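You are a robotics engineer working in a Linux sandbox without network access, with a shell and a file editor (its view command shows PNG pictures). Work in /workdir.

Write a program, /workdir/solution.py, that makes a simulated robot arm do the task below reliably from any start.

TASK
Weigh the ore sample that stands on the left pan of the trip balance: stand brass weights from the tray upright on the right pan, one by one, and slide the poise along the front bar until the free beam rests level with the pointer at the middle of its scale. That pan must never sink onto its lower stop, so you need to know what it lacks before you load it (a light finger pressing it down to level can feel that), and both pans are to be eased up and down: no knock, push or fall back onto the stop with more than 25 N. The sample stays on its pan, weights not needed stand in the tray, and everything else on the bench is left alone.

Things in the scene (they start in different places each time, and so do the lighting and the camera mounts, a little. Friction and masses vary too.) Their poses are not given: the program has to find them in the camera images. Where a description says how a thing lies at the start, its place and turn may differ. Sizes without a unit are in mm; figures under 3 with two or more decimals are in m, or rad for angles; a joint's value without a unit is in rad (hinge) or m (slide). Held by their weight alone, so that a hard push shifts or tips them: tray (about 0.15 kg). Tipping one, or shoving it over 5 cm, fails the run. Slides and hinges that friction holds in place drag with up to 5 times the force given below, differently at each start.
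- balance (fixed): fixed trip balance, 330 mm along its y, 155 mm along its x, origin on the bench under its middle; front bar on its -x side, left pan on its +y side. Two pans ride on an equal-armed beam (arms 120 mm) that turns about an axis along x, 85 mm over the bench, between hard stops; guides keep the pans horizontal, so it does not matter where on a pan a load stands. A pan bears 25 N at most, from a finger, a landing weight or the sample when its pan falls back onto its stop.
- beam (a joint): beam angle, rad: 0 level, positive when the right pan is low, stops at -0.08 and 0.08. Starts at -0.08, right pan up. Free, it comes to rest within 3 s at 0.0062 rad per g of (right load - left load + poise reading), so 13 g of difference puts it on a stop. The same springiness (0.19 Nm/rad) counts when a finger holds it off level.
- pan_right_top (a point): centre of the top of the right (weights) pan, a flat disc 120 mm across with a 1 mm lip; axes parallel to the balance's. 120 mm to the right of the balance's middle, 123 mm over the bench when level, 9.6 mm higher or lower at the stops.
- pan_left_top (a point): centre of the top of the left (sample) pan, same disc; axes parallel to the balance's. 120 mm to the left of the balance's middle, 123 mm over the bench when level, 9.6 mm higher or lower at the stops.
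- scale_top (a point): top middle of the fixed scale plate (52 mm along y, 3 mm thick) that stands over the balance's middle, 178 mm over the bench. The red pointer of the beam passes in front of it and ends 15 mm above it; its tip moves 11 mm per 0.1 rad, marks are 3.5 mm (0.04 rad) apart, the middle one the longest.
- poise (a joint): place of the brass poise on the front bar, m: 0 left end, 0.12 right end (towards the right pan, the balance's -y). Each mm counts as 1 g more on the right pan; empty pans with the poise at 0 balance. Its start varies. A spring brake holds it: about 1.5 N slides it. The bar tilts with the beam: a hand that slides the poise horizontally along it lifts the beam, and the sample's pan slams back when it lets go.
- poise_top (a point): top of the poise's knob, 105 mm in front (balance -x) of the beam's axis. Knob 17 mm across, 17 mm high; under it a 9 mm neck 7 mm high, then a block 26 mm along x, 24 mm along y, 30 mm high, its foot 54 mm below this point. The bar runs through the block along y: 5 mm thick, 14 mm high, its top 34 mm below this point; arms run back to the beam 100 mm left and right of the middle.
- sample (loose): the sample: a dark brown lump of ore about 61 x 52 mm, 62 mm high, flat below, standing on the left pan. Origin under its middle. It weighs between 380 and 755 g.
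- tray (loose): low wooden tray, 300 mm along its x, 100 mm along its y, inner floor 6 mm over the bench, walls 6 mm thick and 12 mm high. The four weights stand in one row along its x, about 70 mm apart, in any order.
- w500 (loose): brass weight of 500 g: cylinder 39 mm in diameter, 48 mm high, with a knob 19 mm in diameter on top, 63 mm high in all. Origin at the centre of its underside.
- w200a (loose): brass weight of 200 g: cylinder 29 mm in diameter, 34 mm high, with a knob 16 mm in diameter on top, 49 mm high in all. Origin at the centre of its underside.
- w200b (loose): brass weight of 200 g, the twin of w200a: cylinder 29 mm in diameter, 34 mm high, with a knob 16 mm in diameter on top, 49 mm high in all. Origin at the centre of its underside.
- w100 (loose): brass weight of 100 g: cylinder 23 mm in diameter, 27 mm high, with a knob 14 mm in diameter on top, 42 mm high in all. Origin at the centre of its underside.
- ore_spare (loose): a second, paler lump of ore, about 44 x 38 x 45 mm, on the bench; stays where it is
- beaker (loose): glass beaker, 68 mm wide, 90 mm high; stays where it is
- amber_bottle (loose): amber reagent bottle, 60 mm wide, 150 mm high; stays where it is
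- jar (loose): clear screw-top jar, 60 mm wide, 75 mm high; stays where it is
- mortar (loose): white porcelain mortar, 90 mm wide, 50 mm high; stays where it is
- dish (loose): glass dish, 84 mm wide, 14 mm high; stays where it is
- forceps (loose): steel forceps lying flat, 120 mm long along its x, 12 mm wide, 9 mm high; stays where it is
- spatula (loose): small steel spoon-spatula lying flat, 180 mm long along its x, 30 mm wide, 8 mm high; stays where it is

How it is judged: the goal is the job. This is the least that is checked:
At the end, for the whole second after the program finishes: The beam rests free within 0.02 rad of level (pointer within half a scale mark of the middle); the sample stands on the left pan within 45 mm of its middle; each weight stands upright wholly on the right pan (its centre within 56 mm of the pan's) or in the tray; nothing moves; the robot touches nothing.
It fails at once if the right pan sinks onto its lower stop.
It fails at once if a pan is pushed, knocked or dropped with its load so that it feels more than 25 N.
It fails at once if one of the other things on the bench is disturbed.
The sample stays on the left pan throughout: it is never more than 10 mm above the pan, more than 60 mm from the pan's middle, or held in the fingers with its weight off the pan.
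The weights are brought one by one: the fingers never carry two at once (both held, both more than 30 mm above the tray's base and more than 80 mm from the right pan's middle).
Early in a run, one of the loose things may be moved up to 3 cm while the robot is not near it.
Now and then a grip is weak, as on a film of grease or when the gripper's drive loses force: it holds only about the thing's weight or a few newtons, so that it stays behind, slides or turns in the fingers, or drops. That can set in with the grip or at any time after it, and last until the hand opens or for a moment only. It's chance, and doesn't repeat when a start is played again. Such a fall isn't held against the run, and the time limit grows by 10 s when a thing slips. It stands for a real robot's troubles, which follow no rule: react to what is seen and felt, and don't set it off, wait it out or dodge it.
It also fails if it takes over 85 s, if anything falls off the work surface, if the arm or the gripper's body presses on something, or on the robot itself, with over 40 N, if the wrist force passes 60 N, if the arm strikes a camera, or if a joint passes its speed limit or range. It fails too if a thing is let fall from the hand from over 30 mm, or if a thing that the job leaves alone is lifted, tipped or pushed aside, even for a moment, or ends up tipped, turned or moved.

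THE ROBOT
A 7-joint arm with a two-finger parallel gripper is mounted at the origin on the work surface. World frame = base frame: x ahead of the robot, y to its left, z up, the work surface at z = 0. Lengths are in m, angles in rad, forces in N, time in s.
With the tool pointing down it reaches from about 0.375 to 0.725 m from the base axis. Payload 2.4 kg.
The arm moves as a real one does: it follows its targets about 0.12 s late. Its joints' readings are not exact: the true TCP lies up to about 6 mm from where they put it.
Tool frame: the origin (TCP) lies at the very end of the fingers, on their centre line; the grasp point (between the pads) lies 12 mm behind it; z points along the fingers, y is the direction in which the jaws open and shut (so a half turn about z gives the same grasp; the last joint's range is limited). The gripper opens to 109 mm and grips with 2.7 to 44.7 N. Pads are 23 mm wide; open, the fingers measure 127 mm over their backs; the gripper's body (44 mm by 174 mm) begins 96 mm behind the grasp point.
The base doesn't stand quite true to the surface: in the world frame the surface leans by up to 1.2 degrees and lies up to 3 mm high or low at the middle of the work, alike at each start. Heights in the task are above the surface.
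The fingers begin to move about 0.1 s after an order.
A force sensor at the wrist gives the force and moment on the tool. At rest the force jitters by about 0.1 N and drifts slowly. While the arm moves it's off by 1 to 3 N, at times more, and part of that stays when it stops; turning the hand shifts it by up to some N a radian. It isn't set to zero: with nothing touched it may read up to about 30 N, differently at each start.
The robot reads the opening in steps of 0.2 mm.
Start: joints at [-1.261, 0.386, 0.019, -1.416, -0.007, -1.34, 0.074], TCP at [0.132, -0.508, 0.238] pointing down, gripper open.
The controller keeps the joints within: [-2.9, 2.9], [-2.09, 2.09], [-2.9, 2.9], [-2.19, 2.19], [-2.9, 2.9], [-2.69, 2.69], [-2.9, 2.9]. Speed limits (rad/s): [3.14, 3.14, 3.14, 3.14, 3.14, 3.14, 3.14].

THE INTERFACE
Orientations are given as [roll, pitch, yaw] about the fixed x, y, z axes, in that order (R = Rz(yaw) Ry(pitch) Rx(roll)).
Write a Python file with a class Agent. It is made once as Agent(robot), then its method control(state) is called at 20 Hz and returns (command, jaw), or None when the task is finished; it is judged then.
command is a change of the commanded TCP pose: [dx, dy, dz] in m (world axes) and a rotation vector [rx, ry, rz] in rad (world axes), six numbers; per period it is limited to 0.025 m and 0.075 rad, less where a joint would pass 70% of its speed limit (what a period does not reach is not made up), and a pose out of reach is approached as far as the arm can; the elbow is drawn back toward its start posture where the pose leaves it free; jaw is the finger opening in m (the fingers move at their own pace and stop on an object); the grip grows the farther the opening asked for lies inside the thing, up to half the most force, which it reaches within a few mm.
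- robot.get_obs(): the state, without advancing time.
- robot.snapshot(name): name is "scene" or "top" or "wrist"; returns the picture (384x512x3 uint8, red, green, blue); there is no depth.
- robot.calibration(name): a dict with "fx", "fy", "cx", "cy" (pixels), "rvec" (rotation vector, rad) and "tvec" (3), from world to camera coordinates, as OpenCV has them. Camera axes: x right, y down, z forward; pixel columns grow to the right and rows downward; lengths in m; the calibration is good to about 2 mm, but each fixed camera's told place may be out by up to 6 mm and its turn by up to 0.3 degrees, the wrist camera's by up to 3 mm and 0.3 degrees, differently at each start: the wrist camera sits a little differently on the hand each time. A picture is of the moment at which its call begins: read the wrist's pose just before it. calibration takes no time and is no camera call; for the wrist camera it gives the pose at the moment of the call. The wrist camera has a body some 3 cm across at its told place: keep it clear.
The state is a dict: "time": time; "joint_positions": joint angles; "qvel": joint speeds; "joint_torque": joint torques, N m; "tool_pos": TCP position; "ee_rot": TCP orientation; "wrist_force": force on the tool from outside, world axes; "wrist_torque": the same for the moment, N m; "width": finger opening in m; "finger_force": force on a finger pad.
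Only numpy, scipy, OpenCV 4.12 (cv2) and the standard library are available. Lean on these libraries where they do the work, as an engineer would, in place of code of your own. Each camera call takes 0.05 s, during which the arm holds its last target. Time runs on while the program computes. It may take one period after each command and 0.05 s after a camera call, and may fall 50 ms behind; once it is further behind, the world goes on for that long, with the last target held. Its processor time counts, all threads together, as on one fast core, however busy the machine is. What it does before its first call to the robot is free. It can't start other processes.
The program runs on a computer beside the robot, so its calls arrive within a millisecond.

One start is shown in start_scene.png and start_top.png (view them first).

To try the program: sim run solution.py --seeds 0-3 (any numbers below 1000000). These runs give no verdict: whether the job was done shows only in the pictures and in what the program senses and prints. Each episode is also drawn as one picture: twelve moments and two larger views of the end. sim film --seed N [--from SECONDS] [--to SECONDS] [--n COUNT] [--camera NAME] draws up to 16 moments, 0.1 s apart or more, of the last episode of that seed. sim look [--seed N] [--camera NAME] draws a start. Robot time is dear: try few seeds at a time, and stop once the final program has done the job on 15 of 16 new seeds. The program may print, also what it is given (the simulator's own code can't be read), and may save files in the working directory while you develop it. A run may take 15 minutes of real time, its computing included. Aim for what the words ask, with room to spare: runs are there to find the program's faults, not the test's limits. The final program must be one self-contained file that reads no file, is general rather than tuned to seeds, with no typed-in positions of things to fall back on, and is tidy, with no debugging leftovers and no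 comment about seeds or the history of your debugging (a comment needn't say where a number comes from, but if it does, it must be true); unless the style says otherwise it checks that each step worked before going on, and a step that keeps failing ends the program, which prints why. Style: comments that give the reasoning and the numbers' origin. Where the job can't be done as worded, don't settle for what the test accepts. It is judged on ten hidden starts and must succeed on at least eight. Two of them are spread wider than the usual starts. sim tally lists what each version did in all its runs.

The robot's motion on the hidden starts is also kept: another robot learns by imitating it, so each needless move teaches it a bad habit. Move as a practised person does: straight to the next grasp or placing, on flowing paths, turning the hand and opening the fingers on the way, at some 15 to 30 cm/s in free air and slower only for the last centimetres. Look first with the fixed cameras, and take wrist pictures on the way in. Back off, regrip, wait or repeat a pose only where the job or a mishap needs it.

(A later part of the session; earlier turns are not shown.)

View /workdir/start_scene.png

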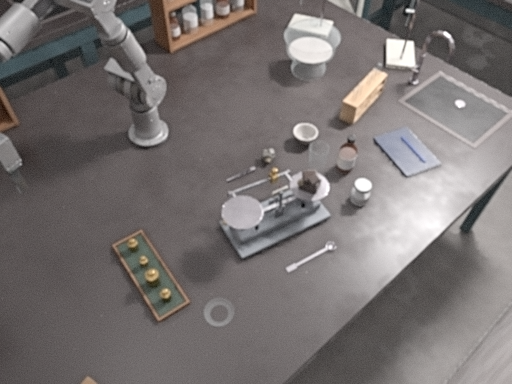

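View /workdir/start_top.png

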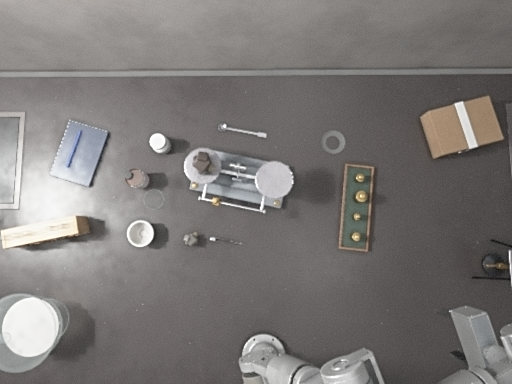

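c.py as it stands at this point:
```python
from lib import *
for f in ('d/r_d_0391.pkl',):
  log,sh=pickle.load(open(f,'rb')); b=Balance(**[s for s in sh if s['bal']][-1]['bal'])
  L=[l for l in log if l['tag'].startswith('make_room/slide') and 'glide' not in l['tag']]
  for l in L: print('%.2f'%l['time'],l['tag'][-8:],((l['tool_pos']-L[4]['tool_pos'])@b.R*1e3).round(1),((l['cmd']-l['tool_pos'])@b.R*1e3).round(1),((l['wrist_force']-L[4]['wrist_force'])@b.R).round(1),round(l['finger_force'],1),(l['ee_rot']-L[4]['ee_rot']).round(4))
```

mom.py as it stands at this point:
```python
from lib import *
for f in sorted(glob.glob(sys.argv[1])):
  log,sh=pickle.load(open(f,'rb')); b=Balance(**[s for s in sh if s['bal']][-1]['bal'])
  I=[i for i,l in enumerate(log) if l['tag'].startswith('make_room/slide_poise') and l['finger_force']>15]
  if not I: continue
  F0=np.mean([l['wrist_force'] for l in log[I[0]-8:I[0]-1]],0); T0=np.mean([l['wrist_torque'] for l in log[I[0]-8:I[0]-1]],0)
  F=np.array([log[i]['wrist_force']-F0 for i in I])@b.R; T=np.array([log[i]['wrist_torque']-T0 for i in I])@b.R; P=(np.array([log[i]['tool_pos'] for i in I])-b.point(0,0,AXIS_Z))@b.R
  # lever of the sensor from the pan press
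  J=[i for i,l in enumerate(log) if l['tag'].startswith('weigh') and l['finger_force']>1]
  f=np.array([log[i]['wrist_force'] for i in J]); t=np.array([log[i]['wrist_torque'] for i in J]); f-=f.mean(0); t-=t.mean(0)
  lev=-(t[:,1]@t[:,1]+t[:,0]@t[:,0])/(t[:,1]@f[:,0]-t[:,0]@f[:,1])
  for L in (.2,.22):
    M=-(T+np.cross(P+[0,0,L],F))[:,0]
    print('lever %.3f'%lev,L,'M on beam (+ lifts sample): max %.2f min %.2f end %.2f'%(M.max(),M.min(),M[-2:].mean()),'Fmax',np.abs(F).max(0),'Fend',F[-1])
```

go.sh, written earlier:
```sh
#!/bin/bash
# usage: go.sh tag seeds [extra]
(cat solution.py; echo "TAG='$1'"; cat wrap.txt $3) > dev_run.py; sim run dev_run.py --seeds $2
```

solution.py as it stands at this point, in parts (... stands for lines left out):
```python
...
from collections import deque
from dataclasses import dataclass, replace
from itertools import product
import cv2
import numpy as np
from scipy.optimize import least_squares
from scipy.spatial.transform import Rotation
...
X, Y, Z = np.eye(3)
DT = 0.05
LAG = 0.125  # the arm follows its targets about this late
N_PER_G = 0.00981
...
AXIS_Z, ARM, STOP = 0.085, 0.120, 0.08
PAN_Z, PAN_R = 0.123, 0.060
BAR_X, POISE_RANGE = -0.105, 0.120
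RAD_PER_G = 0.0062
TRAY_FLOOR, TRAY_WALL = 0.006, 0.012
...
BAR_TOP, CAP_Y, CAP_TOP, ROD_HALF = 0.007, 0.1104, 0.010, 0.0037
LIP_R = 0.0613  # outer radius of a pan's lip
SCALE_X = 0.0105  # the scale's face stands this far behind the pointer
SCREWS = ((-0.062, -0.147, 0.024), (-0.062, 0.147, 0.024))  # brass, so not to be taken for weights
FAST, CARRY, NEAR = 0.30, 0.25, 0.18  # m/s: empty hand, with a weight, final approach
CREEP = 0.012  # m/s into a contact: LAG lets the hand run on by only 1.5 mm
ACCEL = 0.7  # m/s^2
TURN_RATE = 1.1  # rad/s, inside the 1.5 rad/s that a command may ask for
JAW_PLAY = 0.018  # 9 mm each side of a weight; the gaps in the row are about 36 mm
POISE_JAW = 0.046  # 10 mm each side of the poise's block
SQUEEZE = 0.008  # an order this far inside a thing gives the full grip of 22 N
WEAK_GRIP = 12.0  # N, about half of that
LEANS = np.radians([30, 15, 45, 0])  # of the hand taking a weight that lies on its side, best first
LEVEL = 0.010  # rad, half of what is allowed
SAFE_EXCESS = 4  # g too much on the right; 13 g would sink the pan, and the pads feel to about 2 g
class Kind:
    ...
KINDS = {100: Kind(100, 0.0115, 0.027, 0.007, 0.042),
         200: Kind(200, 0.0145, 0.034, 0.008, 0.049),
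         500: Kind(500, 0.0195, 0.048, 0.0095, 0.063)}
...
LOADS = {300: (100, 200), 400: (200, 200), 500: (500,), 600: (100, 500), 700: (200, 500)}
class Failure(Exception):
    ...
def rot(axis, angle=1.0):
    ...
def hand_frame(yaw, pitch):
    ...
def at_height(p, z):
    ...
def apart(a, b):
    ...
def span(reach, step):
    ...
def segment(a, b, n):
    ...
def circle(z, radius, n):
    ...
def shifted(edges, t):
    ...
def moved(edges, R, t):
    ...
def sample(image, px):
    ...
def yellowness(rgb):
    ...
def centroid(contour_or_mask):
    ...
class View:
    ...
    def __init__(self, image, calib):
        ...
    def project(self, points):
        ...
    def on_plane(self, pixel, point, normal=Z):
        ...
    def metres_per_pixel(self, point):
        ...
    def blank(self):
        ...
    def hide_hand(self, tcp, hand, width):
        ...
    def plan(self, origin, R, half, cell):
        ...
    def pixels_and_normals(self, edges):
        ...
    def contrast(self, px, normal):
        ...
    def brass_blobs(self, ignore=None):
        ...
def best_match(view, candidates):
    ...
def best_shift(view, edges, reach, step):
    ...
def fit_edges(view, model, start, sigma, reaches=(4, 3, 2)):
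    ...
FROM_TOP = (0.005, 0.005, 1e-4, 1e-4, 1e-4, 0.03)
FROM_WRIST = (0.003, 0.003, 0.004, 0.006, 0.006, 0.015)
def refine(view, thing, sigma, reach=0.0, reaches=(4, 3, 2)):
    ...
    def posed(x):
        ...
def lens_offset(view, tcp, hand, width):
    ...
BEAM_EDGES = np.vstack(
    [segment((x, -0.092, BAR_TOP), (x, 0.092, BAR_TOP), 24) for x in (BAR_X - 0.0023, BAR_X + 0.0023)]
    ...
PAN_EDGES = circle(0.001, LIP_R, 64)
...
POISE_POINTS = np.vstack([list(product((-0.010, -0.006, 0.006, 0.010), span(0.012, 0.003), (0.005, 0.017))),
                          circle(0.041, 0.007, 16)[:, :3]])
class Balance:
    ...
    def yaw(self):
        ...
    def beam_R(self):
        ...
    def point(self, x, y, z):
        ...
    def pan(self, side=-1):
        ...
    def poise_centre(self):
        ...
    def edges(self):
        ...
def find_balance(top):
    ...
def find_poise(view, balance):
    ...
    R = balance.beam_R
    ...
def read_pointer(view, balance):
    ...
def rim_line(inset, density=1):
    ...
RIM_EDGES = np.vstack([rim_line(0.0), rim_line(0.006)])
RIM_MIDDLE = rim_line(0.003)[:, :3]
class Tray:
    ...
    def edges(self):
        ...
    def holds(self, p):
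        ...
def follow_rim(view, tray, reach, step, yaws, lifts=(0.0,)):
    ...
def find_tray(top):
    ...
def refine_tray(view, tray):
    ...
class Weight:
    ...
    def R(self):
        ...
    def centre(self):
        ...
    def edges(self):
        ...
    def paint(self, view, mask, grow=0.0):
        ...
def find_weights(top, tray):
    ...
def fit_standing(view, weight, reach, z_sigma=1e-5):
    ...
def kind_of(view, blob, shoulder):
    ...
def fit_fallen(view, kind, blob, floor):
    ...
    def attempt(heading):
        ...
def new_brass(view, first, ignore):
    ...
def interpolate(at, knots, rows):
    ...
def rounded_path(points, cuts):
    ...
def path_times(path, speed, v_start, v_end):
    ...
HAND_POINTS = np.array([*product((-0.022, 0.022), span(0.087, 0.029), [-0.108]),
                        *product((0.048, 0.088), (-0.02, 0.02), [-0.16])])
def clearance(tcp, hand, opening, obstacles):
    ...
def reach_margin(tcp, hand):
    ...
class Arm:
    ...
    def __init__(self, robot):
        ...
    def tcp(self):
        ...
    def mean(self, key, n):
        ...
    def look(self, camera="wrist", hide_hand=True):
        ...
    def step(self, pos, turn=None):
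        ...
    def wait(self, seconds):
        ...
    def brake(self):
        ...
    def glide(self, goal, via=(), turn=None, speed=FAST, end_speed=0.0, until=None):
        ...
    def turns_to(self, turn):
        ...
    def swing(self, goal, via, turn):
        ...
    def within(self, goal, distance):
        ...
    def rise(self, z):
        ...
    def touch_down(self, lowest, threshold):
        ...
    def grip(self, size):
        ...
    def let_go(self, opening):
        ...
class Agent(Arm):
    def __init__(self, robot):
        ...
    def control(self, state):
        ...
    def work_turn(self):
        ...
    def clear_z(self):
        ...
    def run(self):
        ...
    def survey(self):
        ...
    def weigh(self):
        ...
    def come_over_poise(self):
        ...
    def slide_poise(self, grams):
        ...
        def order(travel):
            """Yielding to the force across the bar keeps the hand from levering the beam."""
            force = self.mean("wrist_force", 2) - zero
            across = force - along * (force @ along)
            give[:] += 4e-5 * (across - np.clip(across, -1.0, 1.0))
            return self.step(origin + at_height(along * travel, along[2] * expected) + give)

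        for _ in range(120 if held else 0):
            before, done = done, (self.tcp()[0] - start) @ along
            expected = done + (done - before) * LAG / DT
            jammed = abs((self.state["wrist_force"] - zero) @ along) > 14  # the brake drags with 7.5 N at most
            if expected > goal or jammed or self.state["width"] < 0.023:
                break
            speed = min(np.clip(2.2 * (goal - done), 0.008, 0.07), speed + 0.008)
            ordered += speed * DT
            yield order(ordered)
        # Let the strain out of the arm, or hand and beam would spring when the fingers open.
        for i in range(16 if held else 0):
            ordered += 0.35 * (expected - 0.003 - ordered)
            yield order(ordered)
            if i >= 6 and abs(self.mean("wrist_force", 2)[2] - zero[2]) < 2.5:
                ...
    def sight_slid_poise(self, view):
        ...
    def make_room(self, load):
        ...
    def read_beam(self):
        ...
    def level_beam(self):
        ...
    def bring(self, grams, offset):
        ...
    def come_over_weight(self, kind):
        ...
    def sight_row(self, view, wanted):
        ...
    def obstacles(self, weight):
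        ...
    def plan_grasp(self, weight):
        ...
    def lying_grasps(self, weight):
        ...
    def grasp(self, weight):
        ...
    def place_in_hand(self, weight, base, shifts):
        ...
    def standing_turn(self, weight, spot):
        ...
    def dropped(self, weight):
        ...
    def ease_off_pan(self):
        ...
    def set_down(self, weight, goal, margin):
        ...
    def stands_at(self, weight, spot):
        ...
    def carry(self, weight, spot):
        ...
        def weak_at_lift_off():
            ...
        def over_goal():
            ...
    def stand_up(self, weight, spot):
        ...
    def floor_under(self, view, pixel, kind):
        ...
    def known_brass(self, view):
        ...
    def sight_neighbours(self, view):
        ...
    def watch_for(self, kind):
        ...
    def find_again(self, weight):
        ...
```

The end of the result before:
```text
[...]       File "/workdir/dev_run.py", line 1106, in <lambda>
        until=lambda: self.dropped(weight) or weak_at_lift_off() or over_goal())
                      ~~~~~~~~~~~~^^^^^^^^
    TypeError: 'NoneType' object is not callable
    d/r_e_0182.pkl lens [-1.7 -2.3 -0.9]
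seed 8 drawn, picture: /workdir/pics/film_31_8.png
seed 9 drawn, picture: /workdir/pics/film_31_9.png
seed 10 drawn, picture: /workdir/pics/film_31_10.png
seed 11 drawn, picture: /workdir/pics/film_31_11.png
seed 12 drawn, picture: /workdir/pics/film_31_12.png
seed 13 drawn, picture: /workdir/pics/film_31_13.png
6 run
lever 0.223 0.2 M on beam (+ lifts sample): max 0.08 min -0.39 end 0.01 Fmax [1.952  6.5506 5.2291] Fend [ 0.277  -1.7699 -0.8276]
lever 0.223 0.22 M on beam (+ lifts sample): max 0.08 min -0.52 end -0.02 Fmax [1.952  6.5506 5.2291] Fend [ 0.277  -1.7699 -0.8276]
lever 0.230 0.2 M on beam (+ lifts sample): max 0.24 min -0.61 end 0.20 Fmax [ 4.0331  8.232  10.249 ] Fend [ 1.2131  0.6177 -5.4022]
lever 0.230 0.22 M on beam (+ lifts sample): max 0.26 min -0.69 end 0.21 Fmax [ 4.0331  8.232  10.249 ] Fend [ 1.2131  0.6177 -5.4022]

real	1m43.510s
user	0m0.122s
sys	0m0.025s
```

```bash
cd /workdir; sed -i 's/s\.dropped/s.t_drop/g; s/^    dropped=None/    t_drop=None/' drop.txt; sed -i 's/r_d_0391/r_e_0391/' c.py; python3 c.py | cut -c1-90 | sed -n '10,30p;55,90p'
```

```text
8.45 ise/grip [-0.4  0.1 -1.3] [ 0.6  0.6 -1.5] [0.  0.2 0.1] 0.0 [-0.0016 -0.0003  0.001 
8.50 ise/grip [ 0.1  0.2 -1.4] [ 0.1  0.5 -1.4] [0.1 0.2 2.3] 22.4 [-0.0001 -0.0003  0.000
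8.55 de_poise [ 0.   0.2 -1.4] [ 0.1  0.9 -1.4] [ 0.2 -0.1  2.8] 22.3 [-0.     -0.0003  0.
8.60 de_poise [ 0.   0.2 -1.4] [ 0.1  1.7 -1.3] [0.3 0.2 3.3] 22.3 [ 0.0001 -0.0004  0.000
8.65 de_poise [ 0.1  0.2 -1.4] [ 0.1  2.9 -1.2] [-0.1 -0.   3.6] 22.3 [ 0.0003 -0.0007  0.
8.70 de_poise [ 0.   0.2 -1.4] [ 0.1  4.5 -1.1] [ 0.1 -0.8  3.1] 22.3 [ 0.0004 -0.0013  0.
8.75 de_poise [ 0.   0.2 -1.4] [ 0.1  6.5 -1. ] [ 0.3 -1.3  2.5] 22.3 [ 0.0004 -0.0029  0.
8.80 de_poise [ 0.   0.2 -1.4] [ 0.1  8.9 -1. ] [ 1.2 -2.7  1.3] 22.3 [ 0.0003 -0.005   0.
8.85 de_poise [-0.   0.2 -1.3] [ 0.2 11.6 -1. ] [ 3.4 -2.2 -1.3] 22.3 [-6.2822 -0.0056 -0.
8.90 de_poise [-0.   0.5 -1.3] [ 0.3 14.6 -1.1] [ 3.9 -7.7 -2.6] 22.3 [ 0.0008 -0.0082 -0.
8.95 de_poise [-0.   1.9 -1.4] [ 0.4 16.6 -1.5] [ 3.5 -7.5 -4.8] 22.3 [ 0.0006 -0.0087 -0.
9.00 de_poise [-0.   4.3 -1.6] [ 0.5 17.7 -1.9] [ 3.9 -7.6 -5.3] 22.3 [ 0.0003 -0.0088 -0.
9.05 de_poise [-0.1  7.2 -1.8] [ 0.7 18.3 -2.2] [ 3.8 -8.2 -5.8] 22.3 [-0.0003 -0.0089 -0.
9.10 de_poise [-0.1 10.4 -2.1] [ 0.8 18.6 -2.4] [ 2.4 -7.6 -4. ] 22.3 [-0.0009 -0.009  -0.
9.15 de_poise [-0.1 13.7 -2.4] [ 0.8 18.7 -2.5] [ 2.1 -7.3 -2.1] 22.3 [-0.0014 -0.009  -0.
9.20 de_poise [-0.1 17.1 -2.7] [ 0.9 18.8 -2.5] [ 1.2 -7.3 -0.7] 22.3 [-0.0019 -0.0091 -0.
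9.25 de_poise [-0.1 20.6 -3. ] [ 0.9 18.8 -2.5] [ 0.3 -7.6  0.3] 22.3 [-0.0023 -0.0091 -0.
9.30 de_poise [-0.2 24.  -3.3] [ 0.9 18.9 -2.5] [ 0.5 -7.4  0.3] 22.3 [-0.0026 -0.0092 -0.
9.35 de_poise [-0.2 27.5 -3.6] [ 1.  18.9 -2.5] [ 0.6 -7.   0.2] 22.3 [-0.0029 -0.0092 -0.
9.40 de_poise [-0.2 31.  -3.9] [ 1.  18.9 -2.5] [ 0.6 -7.1  0.5] 22.3 [-0.003  -0.0093 -0.
9.45 de_poise [-0.3 34.4 -4.2] [ 1.  18.9 -2.5] [ 0.1 -7.4  0.4] 22.3 [-0.0031 -0.0093 -0.
10.70 de_poise [-0.7 95.4 -9.2] [ 1.8  9.8 -1.1] [ 1.3 -6.9  1.4] 22.3 [-0.0051 -0.0109 -0
10.75 de_poise [-0.7 95.9 -9.2] [ 1.8  9.8 -1.1] [ 1.3 -6.8  1.7] 22.3 [-0.0051 -0.0109 -0
10.80 de_poise [-0.7 96.2 -9.3] [ 1.8  9.8 -1.1] [ 1.4 -6.9  1.3] 22.3 [-0.0052 -0.011  -0
10.85 de_poise [-0.7 96.6 -9.3] [ 1.8  9.8 -1.1] [ 1.3 -7.1  1.9] 22.3 [-0.0053 -0.011  -0
10.90 de_poise [-0.7 97.  -9.3] [ 1.8  5.6 -1.1] [ 1.5 -7.   1.5] 22.3 [-0.0053 -0.011  -0
10.95 de_poise [-0.8 97.4 -9.4] [ 1.9  2.7 -1.1] [ 1.3 -6.9  1.9] 22.3 [-0.0053 -0.0108 -0
11.00 de_poise [-0.7 97.4 -9.4] [ 1.9  1.1 -1.1] [ 1.2 -5.6  2.3] 22.3 [-0.0053 -0.0097 -0
11.05 de_poise [-0.7 97.3 -9.4] [ 1.9  0.1 -1. ] [ 0.1 -2.6  4.3] 22.3 [-0.0055 -0.0073 -0
11.10 de_poise [-0.7 97.3 -9.5] [ 1.9 -0.6 -0.8] [-0.1 -1.1  6.6] 22.3 [-0.0057 -0.005  -0
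11.15 de_poise [-0.7 97.3 -9.5] [ 1.9 -1.  -0.5] [-0.9 -1.4  8.9] 22.3 [-0.006  -0.0038  0
11.20 de_poise [-0.7 97.3 -9.5] [ 1.9 -1.3 -0.1] [-0.7 -1.3 10.2] 22.3 [-0.0063 -0.0029  0
11.25 de_poise [-0.7 97.3 -9.5] [ 1.9 -1.5  0.2] [-1.1 -0.9 10.4] 22.3 [-0.0064 -0.0023  0
11.30 de_poise [-0.7 97.3 -9.5] [ 1.9 -1.6  0.5] [-0.9 -1.1  9.1] 22.3 [-0.0064 -0.0019  0
11.35 de_poise [-0.7 97.3 -9.5] [ 1.9 -1.7  0.8] [-0.6 -0.9  6.9] 22.3 [-0.0064 -0.0013  0
11.40 de_poise [-0.7 97.3 -9.4] [ 1.9 -1.8  1. ] [-0.3 -1.   5.9] 22.3 [-0.0064 -0.0007  0
11.45 de_poise [-0.7 97.3 -9.4] [ 1.9 -1.8  1.1] [-0.2 -0.9  4.9] 22.3 [-0.0064 -0.0001  0
11.50 de_poise [-0.7 97.3 -9.4] [ 1.9 -1.8  1.2] [-0.4 -1.2  3.9] 22.3 [-0.0063  0.0005  0
11.55 de_poise [-0.7 97.3 -9.4] [ 1.9 -1.9  1.3] [-0.1 -0.9  1.7] 22.3 [-0.006   0.0014  0
11.60 e/let_go [-0.7 97.3 -9.3] [ 1.8 -1.8  1.2] [ 0.  -0.2 -0.8] 22.3 [-0.0059  0.0017  0
11.65 e/let_go [-0.7 97.3 -9.3] [ 1.9 -1.8  1.2] [ 0.6  0.5 -2.8] 22.3 [-0.0058  0.002   0
11.70 e/let_go [-0.7 97.3 -9.2] [ 1.8 -1.8  1.1] [ 1.1  0.7 -5.3] 22.3 [-0.0057  0.002   0
11.75 e/let_go [-1.5 96.8 -8.6] [ 2.6 -1.4  0.5] [0.  0.2 0.2] 0.0 [-0.0078  0.0007  0.007
11.80 e/let_go [-1.9 96.4 -8.1] [ 3. -1. -0.] [-0.4  0.6 -0. ] 0.0 [-0.0088  0.0001  0.003
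```

```bash
cd /workdir; sed -i 's/give\[:\] += 4e-5/give[:] += 3e-5/; s/\[2\] - zero\[2\]) < 2.5:/[2] - zero[2]) < 4:  # it falls further while the order takes effect/' solution.py; time ./go.sh e 8-13 drop.txt; python3 mom.py 'd/r_e_*'
```

```text
seed 8: ran (38.9 s)
  peaks (forces smoothed over 0.04 s; joint_speed as a share of its limit): {'wrist_N': 6.62, 'joint_speed': 0.27}
  printed:
      touch 12.5 above lowest True
    The sample feels like 464 g; loading 400 g.
      inhand [-2.  0.  4.]
      DROP 0.45 [ 0.472 -0.375  0.062]
    The 200 g weight is not on the pan at 9.8 s; looking for it.
      watch (array([ 0.4766, -0.3804,  0.0122]), None) 10.3
      inhand [-1.5  0.   4. ]
    The 200 g weight is not on the pan at 12.7 s; looking for it.
      watch (array([ 0.4757, -0.38  ,  0.0122]), None) 13.9
      inhand [-1.5  0.   4. ]
      inhand [0. 0. 0.]
      touch 10.6 above lowest True
      inhand [-1.  0.  2.]
      inhand [0. 0. 0.]
      touch 10.1 above lowest True
      slide 19.8 from 46.6 t=28.0
      poise 65.3 lack 1.2 angle 0.0099
      slide -1.7 from 65.3 t=33.1
      poise 62.4 lack 1.2 angle -0.0074
    The beam rests at -0.007 rad with 400 g and the poise at 62.4 g.
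    d/r_e_0013.pkl lens [-0.9  0.2 -1.9]
seed 9: ran (35.45 s)
  peaks (forces smoothed over 0.04 s; joint_speed as a share of its limit): {'wrist_N': 10.09, 'joint_speed': 0.25}
  printed:
      touch 12.1 above lowest True
    The sample feels like 513 g; loading 500 g.
      slide -96.9 from 111.2 t=7.3
      poise 14.4 lack 500.8 angle -0.0800
      inhand [-2.  0.  2.]
    The 500 g weight is not on the pan at 16.4 s; looking for it.
      watch (array([ 0.4163, -0.3743,  0.0117]), None) 17.6
      inhand [-1.5  0.   2. ]
      DROP 1.0 [ 0.416 -0.375  0.028]
    The 500 g weight is not on the pan at 20.1 s; looking for it.
      watch (array([ 0.4184, -0.377 ,  0.0117]), None) 21.4
      inhand [-1.  0.  1.]
      inhand [0.  0.  0.5]
      touch 9.8 above lowest True
      poise 14.6 lack 0.7 angle -0.0311
      slide 5.1 from 14.6 t=29.1
      poise 19.9 lack -0.3 angle 0.0025
    The beam rests at +0.003 rad with 500 g and the poise at 19.9 g.
    d/r_e_0391.pkl lens [-1.8 -2.  -1.6]
seed 10: ran (20.4 s)
  peaks (forces smoothed over 0.04 s; joint_speed as a share of its limit): {'wrist_N': 6.01, 'joint_speed': 0.67}
  printed:
      touch 11.7 above lowest True
    The sample feels like 439 g; loading 400 g.
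      slide -64.3 from 103.2 t=7.3
      poise 38.3 lack 401.5 angle -0.0800
      inhand [-1.5  0.   4. ]
      DROP 0.7 [ 0.628 -0.327  0.115]
    The 200 g weight is not on the pan at 15.8 s; looking for it.
      watch (array([ 0.6945, -0.3265,  0.0154]), np.float64(0.19198621771937624)) 16.6
    Stopped at 19.1 s: the arm cannot reach a pose that it needs.
    d/r_e_0248.pkl lens [ 1.3  1.4 -3.3]
seed 11: ran (41.35 s)
  peaks (forces smoothed over 0.04 s; joint_speed as a share of its limit): {'wrist_N': 10.36, 'joint_speed': 0.38}
  printed:
      touch 12.7 above lowest True
    The sample feels like 557 g; loading 500 g.
      inhand [-2.5  0.   2. ]
      DROP 0.45 [ 0.478 -0.389  0.065]
    The 500 g weight is not on the pan at 9.7 s; looking for it.
      watch (array([ 0.4993, -0.3997,  0.0316]), np.float64(5.986479334340551)) 10.4
      watch (array([ 0.4991, -0.3999,  0.0316]), np.float64(5.986479334340551)) 11.8
      touch 2.3 above lowest False
      touch 10.7 above lowest True
      slide 39.6 from 17.4 t=35.0
      poise 56.1 lack 0.9 angle -0.0013
    The beam rests at -0.002 rad with 500 g and the poise at 56.1 g.
    d/r_e_0584.pkl lens [ 0.7 -1.9 -4.2]
seed 12: ran (48.35 s)
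  peaks (forces smoothed over 0.04 s; joint_speed as a share of its limit): {'wrist_N': 11.37, 'joint_speed': 0.41}
  printed:
      touch 12.0 above lowest True
    The sample feels like 679 g; loading 600 g.
      inhand [-0.5  0.   3. ]
      DROP 0.45 [ 0.571 -0.228  0.045]
    The 100 g weight is not on the pan at 9.2 s; looking for it.
      watch (array([ 0.5844, -0.2335,  0.0201]), np.float64(6.09119908946021)) 10.1
      touch 2.3 above lowest False
      touch 8.9 above lowest True
      inhand [0.5 0.  0. ]
      inhand [0.  0.  0.5]
      touch 10.4 above lowest True
      slide 64.3 from 15.4 t=40.8
      poise 78.8 lack 0.9 angle 0.0017
    The beam rests at +0.001 rad with 600 g and the poise at 78.8 g.
    d/r_e_0298.pkl lens [-1.4 -0.4  0.1]
seed 13: ran (45.4 s)
  peaks (forces smoothed over 0.04 s; joint_speed as a share of its limit): {'wrist_N': 11.61, 'joint_speed': 0.45}
  printed:
      touch 12.1 above lowest True
    The sample feels like 588 g; loading 500 g.
      inhand [-0.5  0.   2. ]
      DROP 1.0 [ 0.387 -0.311  0.174]
    The 500 g weight is not on the pan at 10.5 s; looking for it.
      watch (array([ 0.3234, -0.0987,  0.0228]), np.float64(5.480333851262195)) 11.4
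      watch (array([ 0.3229, -0.0999,  0.0228]), np.float64(5.480333851262195)) 13.3
      touch 2.3 above lowest False
      touch 9.1 above lowest True
      slide 86.5 from 1.9 t=37.2
      poise 87.2 lack 1.2 angle 0.0055
    The beam rests at +0.005 rad with 500 g and the poise at 87.2 g.
    d/r_e_0182.pkl lens [-1.7 -2.3 -0.9]
seed 8 drawn, picture: /workdir/pics/film_37_8.png
seed 9 drawn, picture: /workdir/pics/film_37_9.png
seed 10 drawn, picture: /workdir/pics/film_37_10.png
seed 11 drawn, picture: /workdir/pics/film_37_11.png
seed 12 drawn, picture: /workdir/pics/film_37_12.png
seed 13 drawn, picture: /workdir/pics/film_37_13.png
6 run
lever 0.223 0.2 M on beam (+ lifts sample): max 0.08 min -0.39 end 0.01 Fmax [1.9128 6.5206 5.5149] Fend [ 0.3778 -1.4455  0.4683]
lever 0.223 0.22 M on beam (+ lifts sample): max 0.07 min -0.52 end -0.02 Fmax [1.9128 6.5206 5.5149] Fend [ 0.3778 -1.4455  0.4683]
lever 0.230 0.2 M on beam (+ lifts sample): max 0.21 min -0.60 end 0.15 Fmax [3.9083 8.2286 9.4294] Fend [ 1.3926  0.617  -3.7622]
lever 0.230 0.22 M on beam (+ lifts sample): max 0.22 min -0.69 end 0.17 Fmax [3.9083 8.2286 9.4294] Fend [ 1.3926  0.617  -3.7622]

real	5m36.040s
user	0m0.101s
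sys	0m0.023s
```

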